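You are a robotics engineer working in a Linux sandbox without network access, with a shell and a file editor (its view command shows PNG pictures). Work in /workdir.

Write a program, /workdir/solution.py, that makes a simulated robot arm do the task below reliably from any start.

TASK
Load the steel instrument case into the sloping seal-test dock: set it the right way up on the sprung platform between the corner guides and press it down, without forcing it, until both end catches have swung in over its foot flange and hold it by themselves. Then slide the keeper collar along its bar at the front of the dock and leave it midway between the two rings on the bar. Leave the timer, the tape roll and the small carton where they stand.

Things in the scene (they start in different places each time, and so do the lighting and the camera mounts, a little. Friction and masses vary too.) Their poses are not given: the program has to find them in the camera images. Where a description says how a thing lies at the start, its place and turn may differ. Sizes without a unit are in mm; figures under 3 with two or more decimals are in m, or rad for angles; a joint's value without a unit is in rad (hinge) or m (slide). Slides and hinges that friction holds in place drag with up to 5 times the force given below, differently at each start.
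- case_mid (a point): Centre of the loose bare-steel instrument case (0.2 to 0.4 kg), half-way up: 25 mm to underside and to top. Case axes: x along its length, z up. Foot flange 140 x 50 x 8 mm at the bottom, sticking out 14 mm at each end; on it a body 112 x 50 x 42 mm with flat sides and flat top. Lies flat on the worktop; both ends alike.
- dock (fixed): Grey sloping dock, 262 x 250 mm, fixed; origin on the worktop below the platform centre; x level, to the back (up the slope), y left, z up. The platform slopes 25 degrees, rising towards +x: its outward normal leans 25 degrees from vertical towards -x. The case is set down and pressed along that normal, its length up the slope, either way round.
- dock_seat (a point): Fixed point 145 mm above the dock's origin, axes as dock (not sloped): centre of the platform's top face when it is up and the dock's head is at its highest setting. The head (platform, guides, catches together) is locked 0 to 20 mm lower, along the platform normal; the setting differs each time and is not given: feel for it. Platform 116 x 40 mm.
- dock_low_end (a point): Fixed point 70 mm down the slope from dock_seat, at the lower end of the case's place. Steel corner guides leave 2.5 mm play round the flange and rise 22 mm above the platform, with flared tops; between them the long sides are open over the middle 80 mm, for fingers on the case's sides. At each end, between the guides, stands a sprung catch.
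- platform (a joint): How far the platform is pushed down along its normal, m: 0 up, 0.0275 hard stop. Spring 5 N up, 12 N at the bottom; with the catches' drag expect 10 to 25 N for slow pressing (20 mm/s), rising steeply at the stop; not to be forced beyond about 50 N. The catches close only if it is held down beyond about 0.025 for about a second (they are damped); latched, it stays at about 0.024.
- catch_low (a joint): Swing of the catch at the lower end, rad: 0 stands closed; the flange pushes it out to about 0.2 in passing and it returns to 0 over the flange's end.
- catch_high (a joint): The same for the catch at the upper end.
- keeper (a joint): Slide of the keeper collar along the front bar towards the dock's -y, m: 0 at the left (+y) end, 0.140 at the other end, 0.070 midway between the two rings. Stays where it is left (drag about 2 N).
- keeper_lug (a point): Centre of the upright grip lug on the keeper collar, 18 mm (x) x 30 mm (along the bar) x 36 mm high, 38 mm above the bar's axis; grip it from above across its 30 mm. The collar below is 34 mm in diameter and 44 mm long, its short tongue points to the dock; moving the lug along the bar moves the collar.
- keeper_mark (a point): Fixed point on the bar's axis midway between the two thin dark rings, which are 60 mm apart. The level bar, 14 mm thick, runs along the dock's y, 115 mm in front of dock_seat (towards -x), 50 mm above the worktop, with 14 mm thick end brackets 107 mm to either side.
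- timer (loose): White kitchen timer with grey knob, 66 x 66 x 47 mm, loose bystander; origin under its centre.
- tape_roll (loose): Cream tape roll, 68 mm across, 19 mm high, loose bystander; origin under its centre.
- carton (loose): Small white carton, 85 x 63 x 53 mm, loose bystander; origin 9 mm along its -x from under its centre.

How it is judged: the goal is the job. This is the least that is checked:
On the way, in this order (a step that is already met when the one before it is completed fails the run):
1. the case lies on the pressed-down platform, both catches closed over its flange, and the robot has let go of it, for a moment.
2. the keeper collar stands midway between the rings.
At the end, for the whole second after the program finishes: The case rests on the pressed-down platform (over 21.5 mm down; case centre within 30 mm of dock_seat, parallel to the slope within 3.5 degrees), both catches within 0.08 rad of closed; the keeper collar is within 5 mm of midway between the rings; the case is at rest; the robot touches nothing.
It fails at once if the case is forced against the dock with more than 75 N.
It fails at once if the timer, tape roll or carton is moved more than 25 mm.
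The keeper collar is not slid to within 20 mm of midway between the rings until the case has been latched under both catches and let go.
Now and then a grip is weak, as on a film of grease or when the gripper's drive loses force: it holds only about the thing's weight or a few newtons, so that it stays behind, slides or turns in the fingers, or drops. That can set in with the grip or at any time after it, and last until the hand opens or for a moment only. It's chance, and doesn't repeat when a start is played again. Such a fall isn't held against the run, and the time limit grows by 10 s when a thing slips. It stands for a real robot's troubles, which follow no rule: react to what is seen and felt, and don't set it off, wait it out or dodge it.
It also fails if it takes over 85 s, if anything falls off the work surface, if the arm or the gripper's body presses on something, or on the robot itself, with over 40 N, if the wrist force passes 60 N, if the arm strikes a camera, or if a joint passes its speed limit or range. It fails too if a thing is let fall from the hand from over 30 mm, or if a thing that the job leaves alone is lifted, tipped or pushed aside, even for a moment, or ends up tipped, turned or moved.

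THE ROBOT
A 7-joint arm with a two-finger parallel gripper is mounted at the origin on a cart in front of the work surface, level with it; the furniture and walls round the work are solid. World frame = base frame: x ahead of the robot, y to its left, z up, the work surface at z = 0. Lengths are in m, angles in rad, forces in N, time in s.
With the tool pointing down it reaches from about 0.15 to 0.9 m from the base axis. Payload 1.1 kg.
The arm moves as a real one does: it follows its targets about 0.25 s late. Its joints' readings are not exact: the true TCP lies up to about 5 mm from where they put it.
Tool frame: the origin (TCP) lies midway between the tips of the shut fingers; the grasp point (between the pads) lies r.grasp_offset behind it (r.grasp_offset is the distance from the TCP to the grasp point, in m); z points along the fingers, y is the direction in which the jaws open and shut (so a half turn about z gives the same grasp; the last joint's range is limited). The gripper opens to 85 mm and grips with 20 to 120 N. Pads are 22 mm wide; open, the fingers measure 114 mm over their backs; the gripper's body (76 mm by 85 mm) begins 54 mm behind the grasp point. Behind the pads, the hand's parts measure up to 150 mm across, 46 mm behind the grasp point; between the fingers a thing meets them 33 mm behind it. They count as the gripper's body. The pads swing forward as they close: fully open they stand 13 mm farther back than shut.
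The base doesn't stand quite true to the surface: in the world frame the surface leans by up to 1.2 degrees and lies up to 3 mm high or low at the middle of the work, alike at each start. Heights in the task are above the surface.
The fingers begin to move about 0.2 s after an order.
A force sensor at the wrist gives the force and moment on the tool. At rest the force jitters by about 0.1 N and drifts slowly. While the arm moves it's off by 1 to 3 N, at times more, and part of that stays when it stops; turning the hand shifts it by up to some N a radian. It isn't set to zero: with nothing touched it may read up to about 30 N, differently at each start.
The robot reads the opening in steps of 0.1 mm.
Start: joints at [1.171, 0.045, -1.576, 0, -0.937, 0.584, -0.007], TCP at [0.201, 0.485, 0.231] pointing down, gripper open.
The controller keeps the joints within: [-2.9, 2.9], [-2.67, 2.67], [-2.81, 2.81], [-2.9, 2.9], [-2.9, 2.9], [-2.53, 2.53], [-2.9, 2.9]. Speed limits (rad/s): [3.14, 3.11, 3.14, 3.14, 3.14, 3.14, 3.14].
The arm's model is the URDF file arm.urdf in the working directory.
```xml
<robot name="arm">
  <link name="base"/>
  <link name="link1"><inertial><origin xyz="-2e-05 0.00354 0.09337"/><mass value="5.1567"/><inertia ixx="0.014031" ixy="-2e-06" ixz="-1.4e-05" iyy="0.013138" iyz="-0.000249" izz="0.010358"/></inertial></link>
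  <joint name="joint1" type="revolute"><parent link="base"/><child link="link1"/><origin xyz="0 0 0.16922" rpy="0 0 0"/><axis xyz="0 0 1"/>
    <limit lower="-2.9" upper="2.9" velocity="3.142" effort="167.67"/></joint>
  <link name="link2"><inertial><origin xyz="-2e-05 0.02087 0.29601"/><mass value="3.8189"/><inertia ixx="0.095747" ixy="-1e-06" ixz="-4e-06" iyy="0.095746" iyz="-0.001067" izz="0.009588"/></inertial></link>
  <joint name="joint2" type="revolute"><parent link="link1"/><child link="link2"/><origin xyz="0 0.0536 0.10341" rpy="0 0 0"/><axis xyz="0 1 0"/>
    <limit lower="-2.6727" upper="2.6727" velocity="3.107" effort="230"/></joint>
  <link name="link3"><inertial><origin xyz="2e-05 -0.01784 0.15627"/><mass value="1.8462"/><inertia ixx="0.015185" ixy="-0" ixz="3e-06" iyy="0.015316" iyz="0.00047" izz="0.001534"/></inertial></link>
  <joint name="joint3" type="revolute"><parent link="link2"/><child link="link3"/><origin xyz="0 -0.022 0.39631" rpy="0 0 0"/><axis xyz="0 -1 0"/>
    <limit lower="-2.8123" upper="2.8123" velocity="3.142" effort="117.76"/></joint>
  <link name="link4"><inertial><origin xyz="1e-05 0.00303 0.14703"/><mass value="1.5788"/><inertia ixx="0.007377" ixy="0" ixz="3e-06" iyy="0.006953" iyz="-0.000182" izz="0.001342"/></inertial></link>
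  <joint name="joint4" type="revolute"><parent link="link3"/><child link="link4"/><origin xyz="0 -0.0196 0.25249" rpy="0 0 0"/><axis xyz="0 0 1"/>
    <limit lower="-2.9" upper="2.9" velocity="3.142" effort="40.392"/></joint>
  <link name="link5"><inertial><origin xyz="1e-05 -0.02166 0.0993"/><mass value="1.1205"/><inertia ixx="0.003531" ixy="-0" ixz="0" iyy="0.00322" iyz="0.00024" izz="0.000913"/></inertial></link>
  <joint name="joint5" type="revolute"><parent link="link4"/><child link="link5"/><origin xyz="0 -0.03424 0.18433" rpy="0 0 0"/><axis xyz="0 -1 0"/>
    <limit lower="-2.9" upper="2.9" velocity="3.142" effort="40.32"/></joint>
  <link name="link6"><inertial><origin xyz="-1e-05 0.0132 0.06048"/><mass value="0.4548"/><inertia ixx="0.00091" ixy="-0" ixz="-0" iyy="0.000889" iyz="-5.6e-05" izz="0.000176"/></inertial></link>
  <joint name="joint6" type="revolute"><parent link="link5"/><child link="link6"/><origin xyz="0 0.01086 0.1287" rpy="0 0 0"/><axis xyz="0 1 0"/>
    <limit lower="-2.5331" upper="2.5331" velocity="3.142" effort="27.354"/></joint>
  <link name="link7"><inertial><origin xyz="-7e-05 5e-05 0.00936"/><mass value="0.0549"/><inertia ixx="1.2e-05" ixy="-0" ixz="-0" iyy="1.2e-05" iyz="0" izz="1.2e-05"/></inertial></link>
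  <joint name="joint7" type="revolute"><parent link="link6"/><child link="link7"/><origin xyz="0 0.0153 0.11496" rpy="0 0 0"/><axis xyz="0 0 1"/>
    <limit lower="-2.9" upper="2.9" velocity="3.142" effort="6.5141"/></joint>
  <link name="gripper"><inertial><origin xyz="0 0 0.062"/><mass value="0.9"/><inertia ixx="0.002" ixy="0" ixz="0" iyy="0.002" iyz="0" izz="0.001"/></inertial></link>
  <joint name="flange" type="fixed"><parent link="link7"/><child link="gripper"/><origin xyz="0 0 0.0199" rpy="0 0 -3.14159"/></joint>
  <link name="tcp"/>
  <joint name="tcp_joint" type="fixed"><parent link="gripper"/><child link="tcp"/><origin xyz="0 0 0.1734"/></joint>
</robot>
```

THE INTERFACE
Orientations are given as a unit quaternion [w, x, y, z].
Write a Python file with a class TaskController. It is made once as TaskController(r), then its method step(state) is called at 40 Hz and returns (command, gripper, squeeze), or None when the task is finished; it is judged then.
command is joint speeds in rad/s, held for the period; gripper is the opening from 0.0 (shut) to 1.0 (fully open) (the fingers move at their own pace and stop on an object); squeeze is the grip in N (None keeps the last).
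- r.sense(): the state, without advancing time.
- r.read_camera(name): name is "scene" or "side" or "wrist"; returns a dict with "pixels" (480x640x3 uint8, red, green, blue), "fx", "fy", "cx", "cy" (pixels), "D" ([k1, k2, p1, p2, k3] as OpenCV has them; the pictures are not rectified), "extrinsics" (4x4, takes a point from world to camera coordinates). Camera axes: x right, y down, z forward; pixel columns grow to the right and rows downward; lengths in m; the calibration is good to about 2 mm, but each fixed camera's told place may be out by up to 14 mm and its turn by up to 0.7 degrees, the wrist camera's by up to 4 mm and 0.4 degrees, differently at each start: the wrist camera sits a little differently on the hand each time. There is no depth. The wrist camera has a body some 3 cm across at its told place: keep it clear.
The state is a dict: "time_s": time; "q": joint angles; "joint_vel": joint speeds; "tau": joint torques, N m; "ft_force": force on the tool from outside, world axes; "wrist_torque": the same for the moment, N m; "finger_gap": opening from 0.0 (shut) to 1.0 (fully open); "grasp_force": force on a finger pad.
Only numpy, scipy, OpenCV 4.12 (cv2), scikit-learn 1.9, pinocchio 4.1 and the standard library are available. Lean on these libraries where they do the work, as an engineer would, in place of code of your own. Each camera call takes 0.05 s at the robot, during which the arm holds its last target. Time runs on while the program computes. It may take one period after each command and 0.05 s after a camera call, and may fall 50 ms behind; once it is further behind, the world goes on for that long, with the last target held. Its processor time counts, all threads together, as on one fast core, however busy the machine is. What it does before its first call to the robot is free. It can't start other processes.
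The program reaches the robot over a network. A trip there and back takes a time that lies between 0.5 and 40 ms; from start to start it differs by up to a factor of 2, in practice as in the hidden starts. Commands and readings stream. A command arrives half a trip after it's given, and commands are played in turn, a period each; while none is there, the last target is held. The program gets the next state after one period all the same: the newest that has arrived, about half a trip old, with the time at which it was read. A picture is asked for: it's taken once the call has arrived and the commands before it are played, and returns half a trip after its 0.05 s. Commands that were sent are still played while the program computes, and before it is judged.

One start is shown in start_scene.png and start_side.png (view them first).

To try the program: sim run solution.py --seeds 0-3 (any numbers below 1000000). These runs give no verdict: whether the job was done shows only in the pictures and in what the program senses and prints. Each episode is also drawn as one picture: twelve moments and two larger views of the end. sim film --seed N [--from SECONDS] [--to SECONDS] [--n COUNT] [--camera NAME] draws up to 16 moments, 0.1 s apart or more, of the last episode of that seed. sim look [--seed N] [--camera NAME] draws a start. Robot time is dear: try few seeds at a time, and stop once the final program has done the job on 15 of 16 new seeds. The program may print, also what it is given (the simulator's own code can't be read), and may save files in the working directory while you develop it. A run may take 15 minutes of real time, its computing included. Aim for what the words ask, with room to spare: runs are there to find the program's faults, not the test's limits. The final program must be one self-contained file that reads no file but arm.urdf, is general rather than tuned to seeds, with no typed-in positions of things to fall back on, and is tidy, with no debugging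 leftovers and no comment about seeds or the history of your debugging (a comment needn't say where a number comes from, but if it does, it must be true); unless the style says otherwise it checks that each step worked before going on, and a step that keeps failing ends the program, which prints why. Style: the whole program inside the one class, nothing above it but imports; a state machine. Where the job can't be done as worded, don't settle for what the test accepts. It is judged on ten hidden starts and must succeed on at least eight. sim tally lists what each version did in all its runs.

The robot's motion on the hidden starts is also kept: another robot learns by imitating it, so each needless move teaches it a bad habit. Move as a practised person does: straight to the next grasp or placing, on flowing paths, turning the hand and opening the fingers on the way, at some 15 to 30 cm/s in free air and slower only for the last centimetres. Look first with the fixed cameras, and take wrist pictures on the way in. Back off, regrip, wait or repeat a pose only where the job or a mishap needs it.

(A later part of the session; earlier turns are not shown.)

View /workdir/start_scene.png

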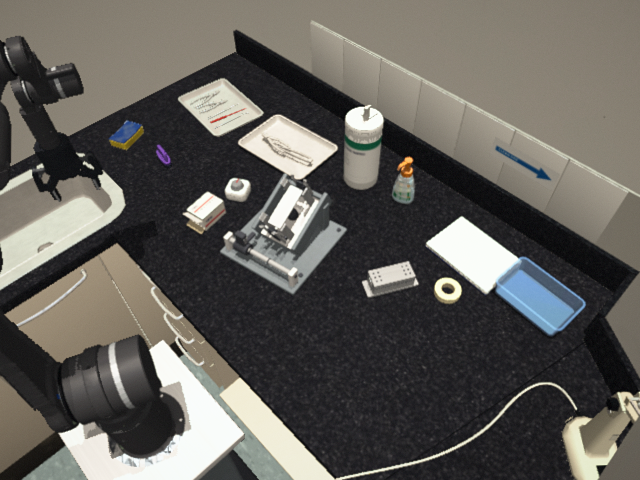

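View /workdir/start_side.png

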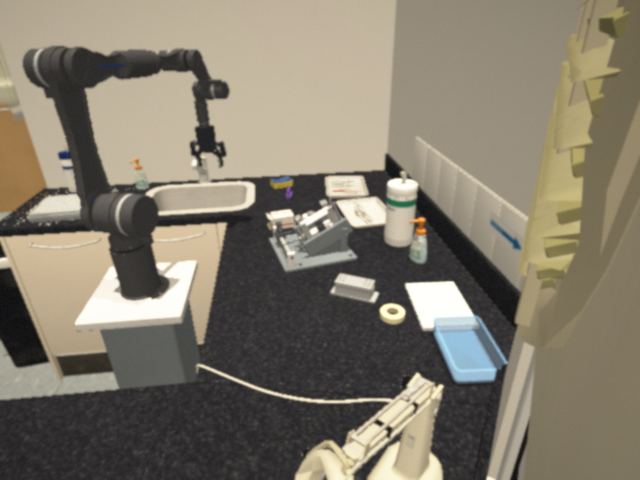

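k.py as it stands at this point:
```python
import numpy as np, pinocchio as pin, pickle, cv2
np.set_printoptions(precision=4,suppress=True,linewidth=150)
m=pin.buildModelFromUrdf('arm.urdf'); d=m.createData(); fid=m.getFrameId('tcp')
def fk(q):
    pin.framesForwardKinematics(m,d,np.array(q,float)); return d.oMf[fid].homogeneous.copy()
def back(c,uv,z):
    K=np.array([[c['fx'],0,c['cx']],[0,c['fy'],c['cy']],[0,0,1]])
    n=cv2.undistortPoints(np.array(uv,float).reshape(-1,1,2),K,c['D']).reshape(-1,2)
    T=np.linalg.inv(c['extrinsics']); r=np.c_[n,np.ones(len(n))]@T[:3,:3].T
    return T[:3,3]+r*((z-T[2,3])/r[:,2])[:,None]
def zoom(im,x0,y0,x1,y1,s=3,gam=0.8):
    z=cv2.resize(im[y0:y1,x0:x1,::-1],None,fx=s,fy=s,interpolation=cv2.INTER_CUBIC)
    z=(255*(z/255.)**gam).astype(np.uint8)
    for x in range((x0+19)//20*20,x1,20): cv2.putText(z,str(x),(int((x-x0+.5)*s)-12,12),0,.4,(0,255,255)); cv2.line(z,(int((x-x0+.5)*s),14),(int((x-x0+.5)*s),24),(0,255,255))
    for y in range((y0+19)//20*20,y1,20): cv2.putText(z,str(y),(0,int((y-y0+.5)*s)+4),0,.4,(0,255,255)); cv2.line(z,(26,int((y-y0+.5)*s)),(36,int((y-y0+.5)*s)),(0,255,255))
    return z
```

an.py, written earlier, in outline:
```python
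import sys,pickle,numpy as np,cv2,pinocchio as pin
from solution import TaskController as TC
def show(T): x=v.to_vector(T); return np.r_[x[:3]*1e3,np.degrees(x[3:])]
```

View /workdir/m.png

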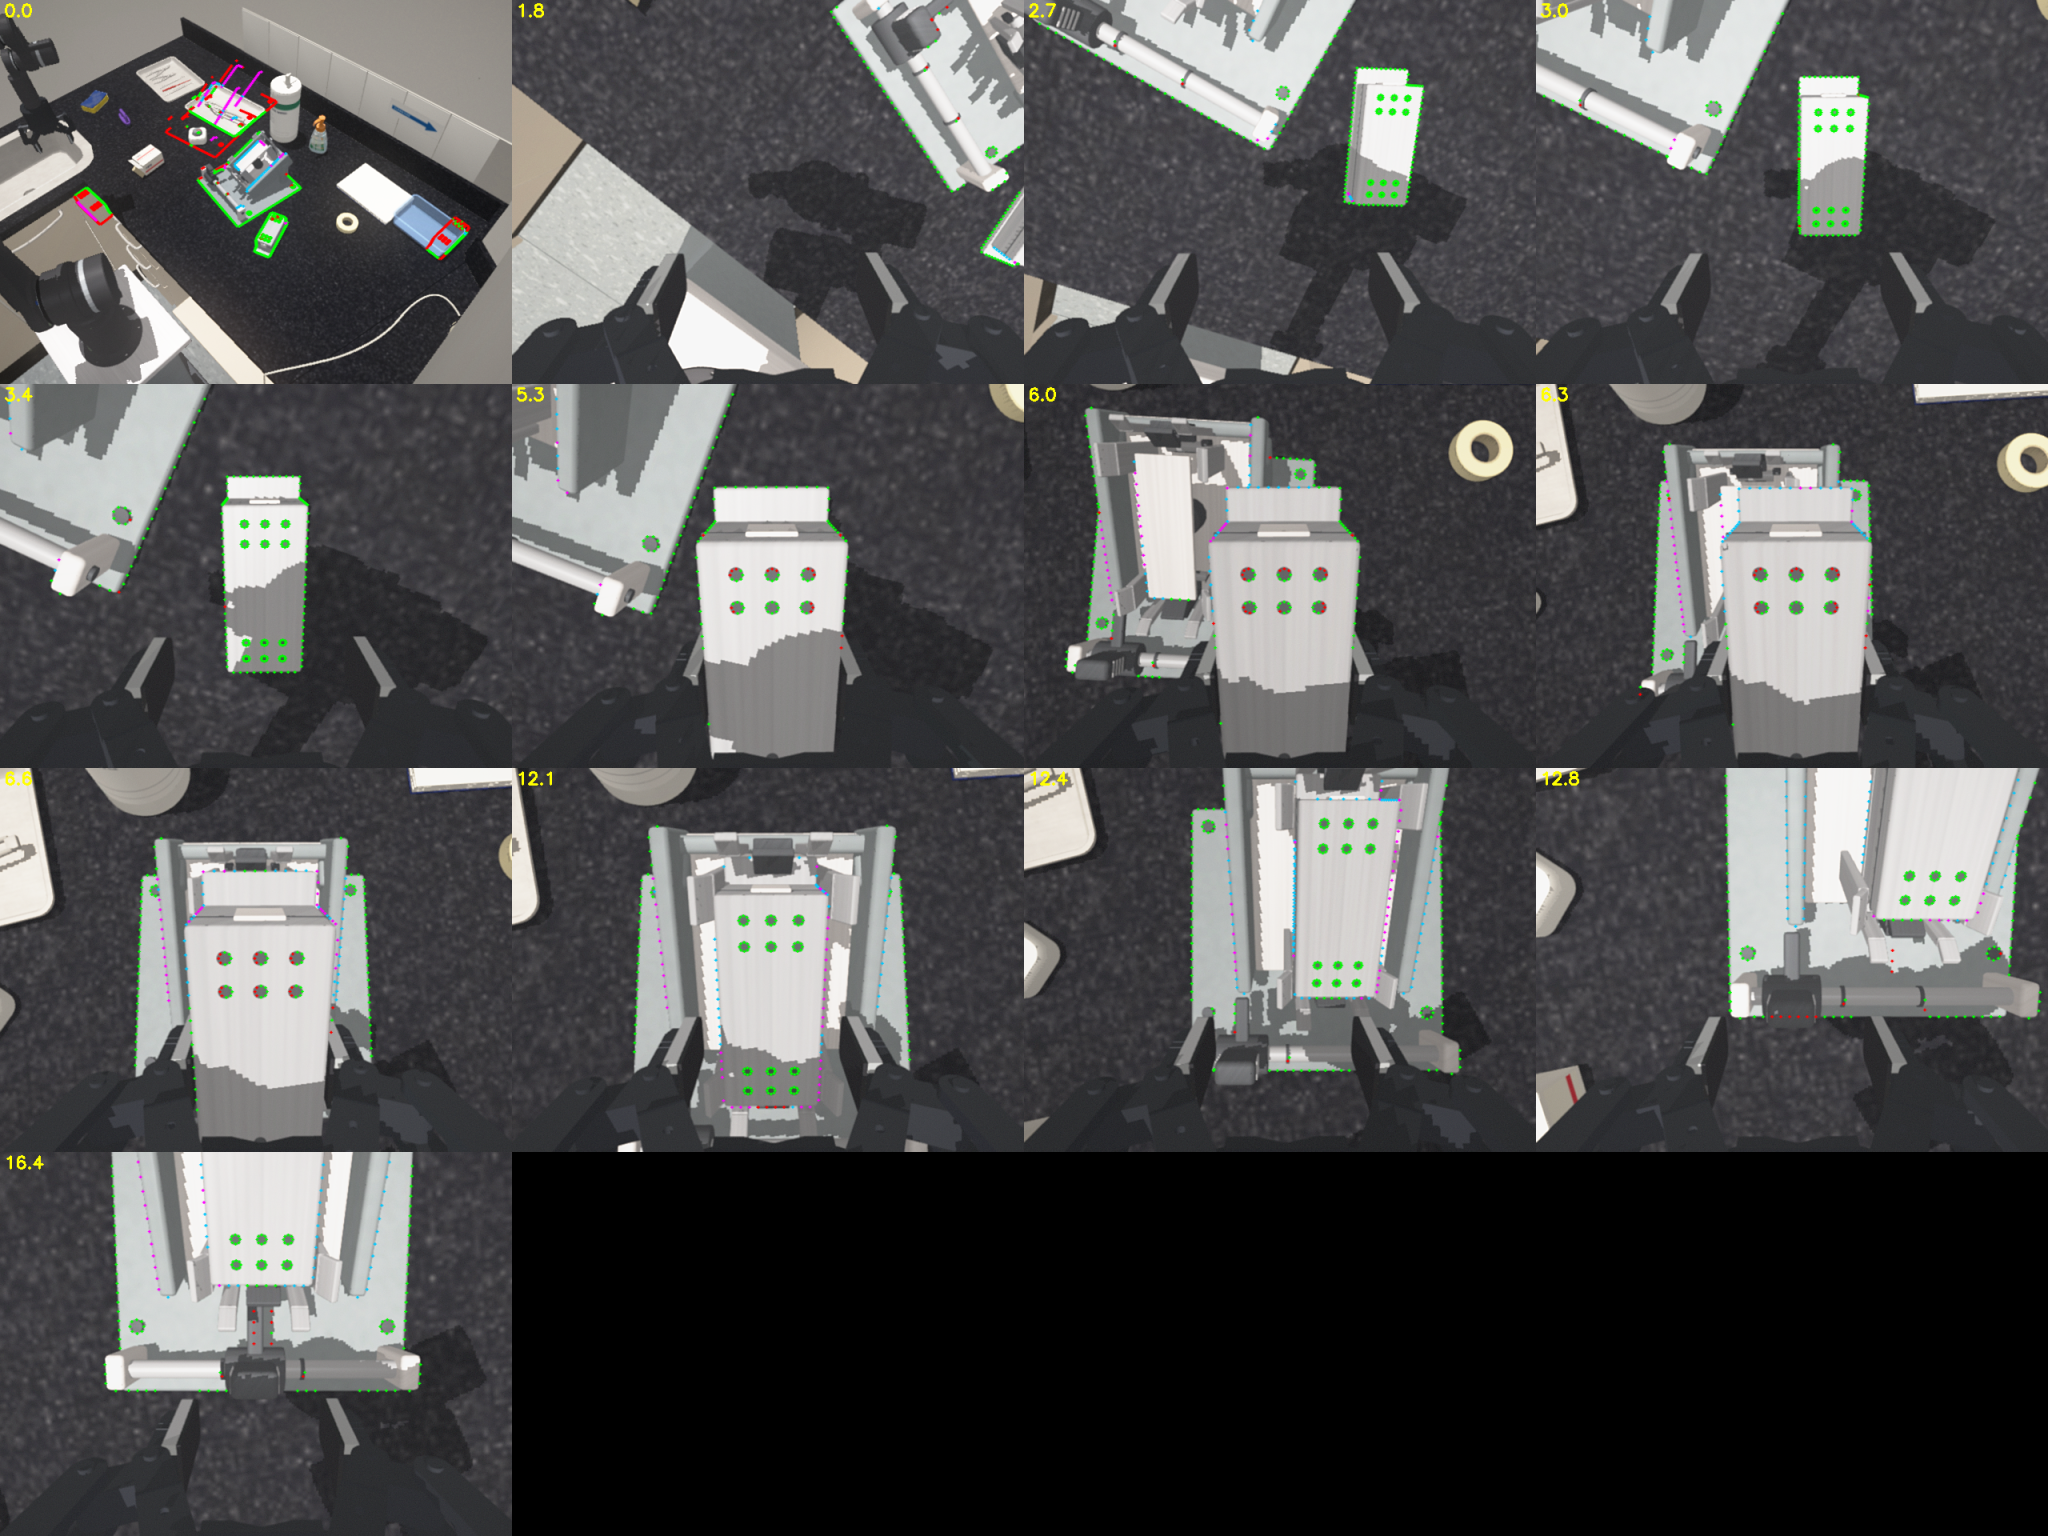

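```bash
cd /workdir; python an.py 0 t 12.9 17; python -c "
from k import *
L,F,M=pickle.load(open('d/r_0.pkl','rb'))
cv2.imwrite('m.png',np.hstack([zoom(F[-1]['pic']['pixels'],200,120,440,340,4),zoom(F[-3]['pic']['pixels'],240,160,480,380,4)]))"
```

View /workdir/m.png

View /workdir/pics/film_3_0.png

```text
survey@0.0 reach@0.2 grip@4.0 carry@4.5 press@6.9 reach_keeper@11.5 slide@13.3 
12.91 [541.2 188.8 146.   -9.3 -11.4   1.3] [ -4.5   3.5 -32.3] [ 0.4 -0.4 -0.4] 62.0 0.0
12.98 [538.6 190.2 134.9  -9.3 -11.2   1.2] [ -2.    1.8 -29.5] [ 0.3 -1.  -0.1] 62.0 0.0
13.06 [537.6 191.2 126.7  -9.3 -11.1   1.3] [ -1.    0.7 -28.1] [ 0.3 -0.4  0.3] 62.0 0.0
13.13 [537.5 192.  119.4  -9.4 -11.1   1.3] [ -0.9  -0.2 -26. ] [ 0.5 -0.6  0.5] 62.0 0.0
13.21 [537.2 192.5 112.1  -9.4 -11.1   1.4] [ -0.7  -0.7 -22.4] [ 0.7 -0.7  0.3] 62.0 0.0
13.28 [536.8 192.8 105.1  -9.5 -11.    1.4] [ -0.3  -1.1 -17.5] [ 0.3 -0.5 -0.5] 62.0 0.0
13.36 [536.5 192.8  99.1  -9.5 -11.    1.4] [  0.   -1.  -11.7] [ 0.8 -0.5 -0.3] 62.0 0.0
13.43 [536.6 192.4  94.6  -9.4 -11.    1.3] [-0.1 -0.6 -7.2] [ 0.1 -0.3  0.3] 62.0 0.0
13.51 [536.7 192.2  91.7  -9.4 -11.1   1.3] [-0.1 -0.4 -4.2] [ 0.3 -0.2 -0.1] 62.0 0.0
13.58 [536.8 192.1  90.1  -9.4 -11.1   1.3] [-0.3 -0.4 -2.7] [ 0.5 -0.5 -0.2] 58.5 0.0
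13.66 [537.  192.1  89.4  -9.4 -11.1   1.3] [-0.5 -0.4 -2. ] [ 0.5 -0.6 -0. ] 47.7 0.0
13.73 [537.2 192.1  89.   -9.4 -11.2   1.3] [-0.6 -0.4 -1.6] [ 0.5 -0.5  0.1] 36.5 0.0
13.81 [537.3 191.7  89.   -9.4 -11.2   1.2] [-0.7  0.1 -1.6] [-9.1 -1.8 18.6] 29.2 42.1
13.88 [537.3 191.7  89.1  -9.4 -11.2   1.2] [-0.8 -0.4 -1.6] [-8.2 -3.4 15. ] 29.1 41.4
13.96 [537.2 191.7  89.   -9.4 -11.2   1.2] [-1.4 -4.3 -1.7] [-8.3 -3.3 15.4] 29.1 41.4
14.03 [537.2 191.7  89.   -9.4 -11.2   1.2] [ -2.5 -11.4  -1.8] [-8.3 -3.2 15.3] 29.1 41.4
14.11 [537.2 191.7  89.   -9.3 -11.2   1.2] [ -3.7 -18.7  -2. ] [-7.9  0.  21.6] 29.2 42.1
14.18 [537.1 190.6  89.   -9.2 -11.2   1.3] [ -4.8 -25.1  -2.1] [-9.3  6.1 21.4] 29.1 42.2
14.26 [536.6 186.9  88.9  -9.2 -11.2   1.3] [ -5.5 -28.8  -2.2] [-10.1   6.   21.6] 29.1 42.3
14.33 [535.8 181.4  88.9  -9.2 -11.2   1.4] [ -5.8 -30.7  -2.3] [-11.1   6.4  23.1] 29.1 42.5
14.41 [534.8 174.8  88.7  -9.2 -11.2   1.4] [ -6.  -31.5  -2.4] [-10.6   6.   22.8] 29.1 42.5
14.48 [533.7 167.7  88.6  -9.2 -11.2   1.3] [ -6.  -31.4  -2.4] [-11.4   6.6  23.4] 29.1 42.5
14.56 [532.6 160.4  88.5  -9.2 -11.2   1.3] [ -5.8 -29.6  -2.4] [-11.1   6.2  23.4] 29.1 42.5
14.63 [531.4 153.1  88.4  -9.2 -11.2   1.3] [ -5.4 -26.4  -2.4] [-11.4   5.9  23.6] 29.1 42.6
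14.71 [530.4 146.2  88.3  -9.2 -11.2   1.3] [ -4.7 -21.9  -2.3] [-11.5   6.   24.1] 29.2 42.6
14.78 [529.5 140.2  88.2  -9.2 -11.2   1.3] [ -3.9 -16.3  -2.2] [-11.4   5.9  24.7] 29.2 42.7
14.86 [528.7 135.3  88.1  -9.2 -11.2   1.3] [ -3.1 -11.4  -2.1] [-11.7   5.4  24. ] 29.2 42.7
14.93 [528.2 131.8  88.1  -9.2 -11.2   1.3] [-2.6 -8.  -2.1] [-11.3   5.4  24.3] 29.2 42.7
15.01 [527.9 129.8  88.   -9.2 -11.2   1.3] [-2.3 -5.9 -2. ] [-11.5   5.3  24.5] 29.2 42.7
15.08 [527.7 128.7  88.   -9.2 -11.2   1.3] [-2.1 -4.8 -2. ] [-11.5   5.7  24.8] 29.2 42.7
15.16 [527.6 128.1  88.   -9.2 -11.2   1.3] [-2.  -4.3 -2. ] [-11.5   5.5  24.9] 29.2 42.7
15.23 [527.6 127.8  88.   -9.2 -11.2   1.3] [-2. -4. -2.] [-11.3   5.3  25. ] 29.2 42.7
15.31 [527.5 127.6  88.   -9.2 -11.2   1.3] [-1.9 -3.8 -2. ] [-8.6  5.6 14.8] 29.7 17.8
15.38 [527.3 126.9  86.5  -9.2 -11.3   1.3] [-1.7 -3.1  0.7] [ 0.2 -0.5 -0.3] 39.8 0.0
15.46 [526.5 125.9  85.7  -9.2 -11.2   1.2] [-0.9 -2.1  6.9] [ 0.4 -0.2  0.3] 50.9 0.0
15.53 [526.6 125.2  85.6  -9.2 -11.2   1.2] [-0.9 -1.4 16.1] [ 0.5 -0.5  0.1] 55.0 0.0
15.61 [525.9 124.5  86.   -9.3 -11.1   1.2] [-0.3 -0.6 27.6] [ 0.8 -0.6 -0.3] 55.0 0.0
15.68 [523.9 123.3  88.4  -9.3 -10.9   1.1] [ 1.7  0.5 35.7] [ 0.7 -0.7 -1. ] 55.0 0.0
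15.76 [523.4 122.6  95.5  -9.3 -10.9   1. ] [ 2.2  1.2 37.7] [ 1.  -0.6 -0.7] 55.0 0.0
15.83 [524.9 122.7 106.   -9.3 -11.    1. ] [ 0.7  1.1 34.9] [ 1.1 -0.2  0. ] 55.0 0.0
15.91 [526.2 123.3 117.   -9.3 -11.2   1.2] [-0.6  0.5 30.1] [ 1.2  0.1 -0.3] 55.0 0.0
15.98 [526.8 123.6 126.8  -9.4 -11.3   1.2] [-1.2  0.2 24.9] [ 0.6 -0.5  0.4] 55.0 0.0
16.06 [526.9 123.8 135.2  -9.4 -11.3   1.3] [-1.3  0.  19.6] [ 1.  -0.8  0.5] 55.0 0.0
16.13 [526.8 123.9 142.1  -9.4 -11.3   1.3] [-1.2 -0.  13.9] [ 0.7 -0.5 -0.1] 55.0 0.0
16.21 [526.6 123.9 147.4  -9.4 -11.2   1.3] [-1.  -0.1  8.5] [ 0.6 -1.   0. ] 55.0 0.0
16.28 [526.5 123.9 151.3  -9.4 -11.2   1.3] [-0.9 -0.1  4.6] [ 0.5 -0.7  0.2] 55.0 0.0
16.36 [526.4 123.9 153.7  -9.4 -11.2   1.3] [-0.8 -0.1  2.3] [ 0.6 -0.8  0.2] 55.0 0.0
```

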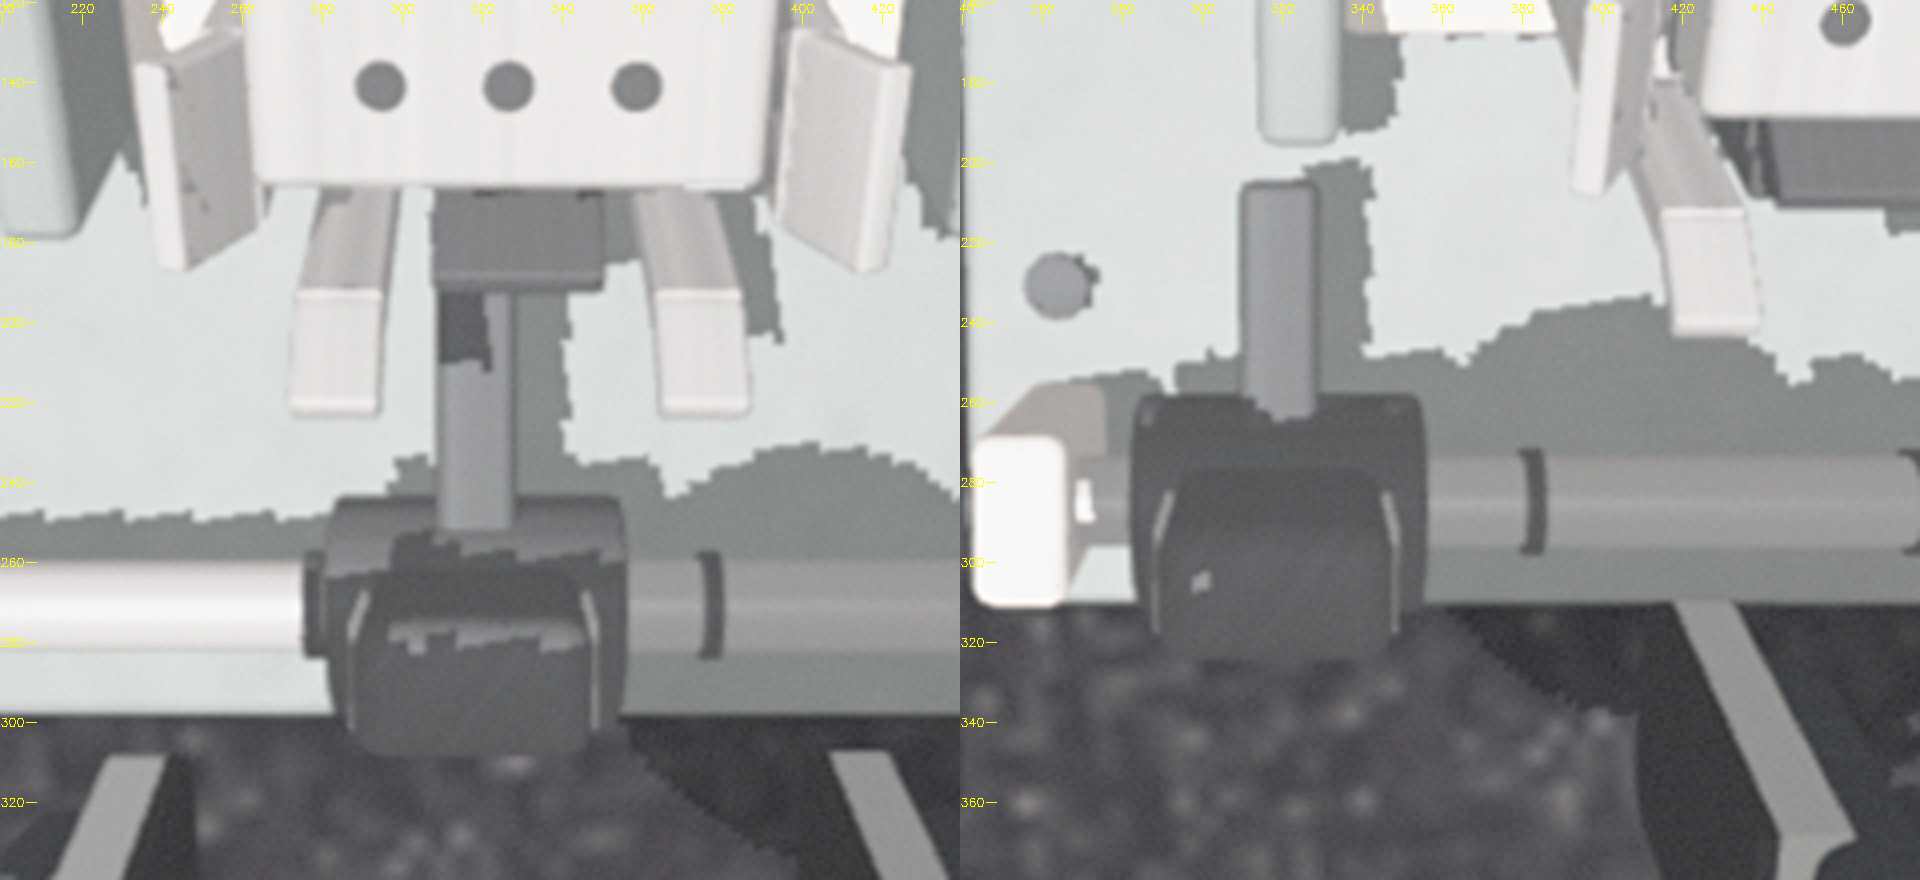

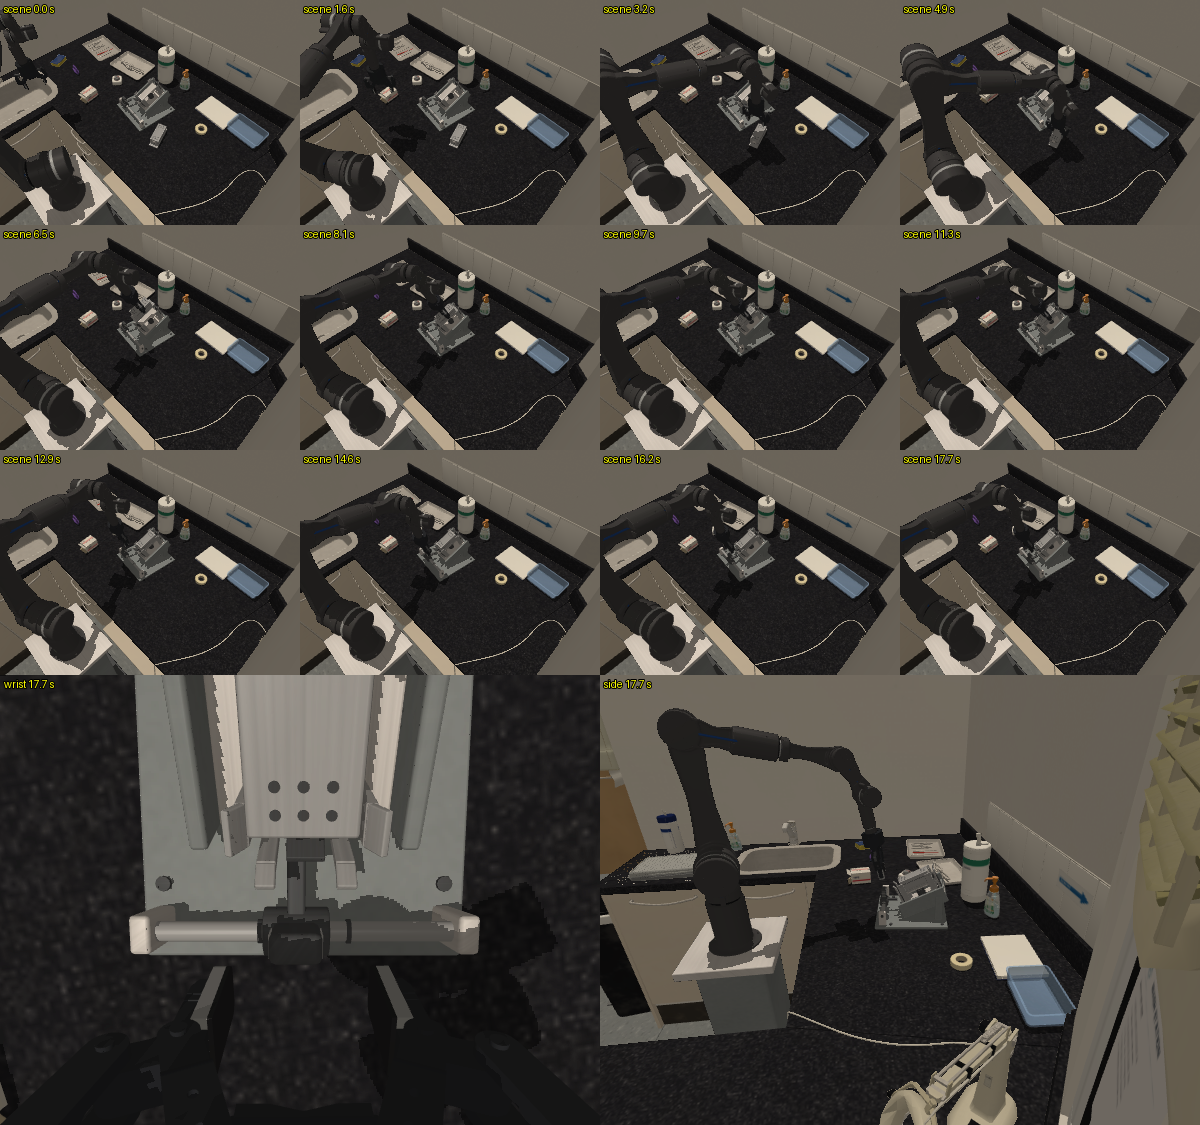

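```bash
cd /workdir; python an.py 0 t 3.8 5.4; cat > cal2.py <<'E'
from an import *
L,F,M=pickle.load(open('d/r_0.pkl','rb'))
G=dict(d0=33,d1=45,dy=12,dr=2.2,dz=25.2,zt=25,cw=25,cl=55.6,fl=70,fw=25,fz=-17,fb=-25)
sig0=dict(d0=.3,d1=.3,dy=.01,dz=.2)
def case(g):
    flat=np.eye(4)
    return v.build_shape([(flat,(-g['fl'],g['fl']),(-g['fw'],g['fw']),(g['fb'],g['fz']),v.STEEL,'all',0),(flat,(-g['cl'],g['cl']),(-g['cw'],g['cw']),(-17,g['zt']),v.STEEL,'all',0)],[(s*x,y,g['dz'],g['dr']) for s in(-1,1) for x in(g['d0'],g['d1']) for y in(-g['dy'],0,g['dy'])],5.3)
use=[f for f in F if len(f['out']['shape']['tones'])<5 and f['others'] and f['out']['spots']>3]
keys=list(G);nk=len(keys);G0=dict(G)
for it in range(4):
    sh=case(G);dsh={}
    for k in keys:
        g=dict(G);g[k]+=1e-4;dsh[k]=(case(g)['point']-sh['point'])/1e-4
    rows=[];rhs=[];N=nk+6*len(use);o=[]
    for n,f in enumerate(use):
        p=v.prepare(f['pic']); b=v.fit(p,dict(f['out'],shape=sh,cov=v.spread(.004,.004,.02,.02,.001)),f['others'])
        o.append((show(np.linalg.inv(f['others'][0]['T'])@b['T']),round(b['match'],2),b['spots']))
        idx,nr,sg=v.visible_edges(p,b,f['others']); loc=v.edge_points(b,idx); W=v.apply(b['T'],loc)
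        off,st=v.find_edges(p,v.project(p,W),nr,sg,3); ok=(st>.1)&(sg!=0); idx,nr,loc,W,off=idx[ok],nr[ok],loc[ok],W[ok],off[ok]
        pc=v.apply(p['extrinsics'],W); pl=(np.c_[nr,-(nr*pc[:,:2]).sum(1)/pc[:,2]]*p['fx']/pc[:,2:])@(p['extrinsics']@b['T'])[:3,:3]
        J=np.zeros((len(off),N))
        for j,k in enumerate(keys): J[:,j]=(pl*dsh[k][idx]).sum(1)
        J[:,nk+6*n:nk+6*n+6]=np.c_[pl,np.cross(loc,pl)]; rows.append(J);rhs.append(off)
    J=np.vstack(rows);r=np.concatenate(rhs);sig=np.r_[[sig0.get(k,.6) for k in keys],[.01]*6*len(use)];x=np.zeros(N);x0=np.r_[[G0[k]-G[k] for k in keys],np.zeros(N-nk)]
    for _ in range(8):
        w=1/(1+((r-J@x)/.7)**2);x=np.linalg.solve((J.T*w)@J+np.diag(sig**-2),(J.T*w)@r+x0/sig**2)
    for j,k in enumerate(keys):G[k]+=x[j]
    print(np.median(abs(r-J@x)),{k:round(float(G[k]),2) for k in G})
for a in o: print(*a)
E
python cal2.py
```

```text
survey@0.0 reach@0.2 grip@4.0 carry@4.5 press@6.9 reach_keeper@11.5 slide@13.3 
3.82 [528.3 -95.6  42.5  18.9  -0.2   0.9] [ -0.7  -0.1 -25. ] [ 1.1 -0.2 -0.2] 76.0 0.0
3.89 [528.1 -95.7  34.6  18.9  -0.2   0.9] [ -0.5  -0.  -19.7] [ 0.6 -0.2 -0.7] 76.0 0.0
3.97 [528.  -95.7  28.   18.9  -0.2   0.9] [ -0.5  -0.  -13.6] [ 0.2 -0.2 -0.5] 76.0 0.0
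4.04 [528.  -95.8  23.   18.9  -0.2   0.9] [-0.4  0.  -8.6] [ 0.3 -0.2  0.1] 76.0 0.0
4.12 [528.  -95.8  19.5  18.9  -0.2   0.9] [-0.4  0.  -5.1] [ 0.5 -0.6 -0.2] 76.0 0.0
4.19 [528.1 -95.8  17.5  18.9  -0.2   0.9] [-0.5  0.1 -3.2] [ 0.5 -0.4 -0.2] 75.5 0.0
4.27 [528.3 -95.9  16.5  18.9  -0.2   0.9] [-0.7  0.1 -2.2] [ 0.5 -0.4 -0. ] 65.6 0.0
4.34 [528.4 -95.9  16.1  18.9  -0.3   0.9] [-0.8  0.2 -1.7] [ 0.3 -0.3 -0.2] 54.8 0.0
4.42 [529.1 -96.   16.2  18.9  -0.4   0.9] [-1.5  0.3 -1.8] [ 0.4 -1.  15.1] 48.9 76.3
4.49 [529.1 -96.1  16.1  18.9  -0.3   0.9] [-1.5  0.3 -1.3] [-1.5  0.  17.9] 48.9 76.8
4.57 [529.1 -96.1  16.2  18.9  -0.3   0.8] [-1.5  0.3  2.6] [-1.5 -0.  18.2] 48.9 76.8
4.64 [529.1 -96.1  16.2  18.9  -0.3   0.9] [-1.5  0.3 10.5] [-1.5 -0.  18.2] 48.9 76.8
4.72 [529.1 -96.1  16.1  18.9  -0.3   0.9] [-1.5  0.3 22.3] [-1.5  0.  17.5] 48.9 76.8
4.79 [528.9 -96.   16.6  18.9  -0.3   0.9] [-1.3  0.3 37.6] [ 1.  -0.4 -3. ] 48.9 74.5
4.87 [525.6 -95.3  20.   18.9   0.    1.1] [ 2.2  0.2 53.8] [ 0.2 -0.4 -3.6] 48.9 74.5
4.94 [524.  -94.9  29.3  18.9   0.2   1.2] [ 4.3  1.9 66.5] [ 0.4  0.  -3. ] 48.9 74.4
5.02 [525.8 -95.2  44.2  18.8  -0.    1.1] [ 3.6  6.  73. ] [ 1.  -1.  -3.3] 48.9 74.4
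5.09 [528.1 -95.   62.6  18.4  -0.5   0.9] [ 2.9 11.3 75.1] [ 0.1 -0.4 -3.6] 48.9 74.4
5.17 [529.8 -93.6  82.2  17.5  -1.4   0.8] [ 3.3 17.3 74.8] [-0.  -2.  -3.8] 48.9 74.4
5.24 [531.  -90.8 102.2  16.2  -2.5   0.8] [ 4.8 23.8 73. ] [ 0.9 -1.6 -1.9] 48.9 74.3
5.32 [532.7 -87.2 122.6  14.4  -4.    0.7] [ 6.5 31.4 69.3] [ 0.5 -0.8 -3.7] 48.9 74.3
0.1965205129787979 {'d0': 32.95, 'd1': 44.97, 'dy': 12.0, 'dr': 2.33, 'dz': 25.21, 'zt': 24.67, 'cw': 24.8, 'cl': 55.35, 'fl': 69.89, 'fw': 24.92, 'fz': -16.69, 'fb': -24.97}
0.18418239405957634 {'d0': 32.94, 'd1': 44.95, 'dy': 12.0, 'dr': 2.34, 'dz': 25.22, 'zt': 24.6, 'cw': 24.79, 'cl': 55.37, 'fl': 69.92, 'fw': 24.92, 'fz': -16.72, 'fb': -24.99}
0.18727690345005502 {'d0': 32.92, 'd1': 44.93, 'dy': 12.0, 'dr': 2.34, 'dz': 25.21, 'zt': 24.49, 'cw': 24.81, 'cl': 55.39, 'fl': 70.03, 'fw': 24.91, 'fz': -16.53, 'fb': -24.97}
0.18718504446471068 {'d0': 32.91, 'd1': 44.91, 'dy': 12.0, 'dr': 2.34, 'dz': 25.21, 'zt': 24.44, 'cw': 24.82, 'cl': 55.4, 'fl': 70.09, 'fw': 24.91, 'fz': -16.51, 'fb': -24.96}
[  18.7  -96.2 -186.9   -1.8   -0.     0.7] 1.0 12.0
[  10.8  -29.7 -137.4   -0.1   -0.2    1.1] 0.98 12.0
[  0.4  -4.  -78.    0.    0.3   0.5] 0.99 12.0
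[-0.8 -1.  11.2  0.2  0.3  0.2] 0.96 6.0
[-0.9 -1.  10.8  0.   0.3  0.1] 1.0 6.0
[-1.  -1.  10.9  0.1  0.5  0.1] 0.97 6.0
[-0.8 -1.  11.   0.1  0.3  0.1] 0.98 6.0
[  3.9  -0.5 -27.6  -0.    0.2   0.3] 1.0 12.0
[ 48.7 -33.1 -65.9   0.1  -6.9  -0.3] 1.0 12.0
[104.2 -66.3 -35.6   0.1 -13.4  -0.5] 1.0 6.0
[113.6  -2.2 -33.4  -0.  -14.   -0.5] 1.0 6.0
```

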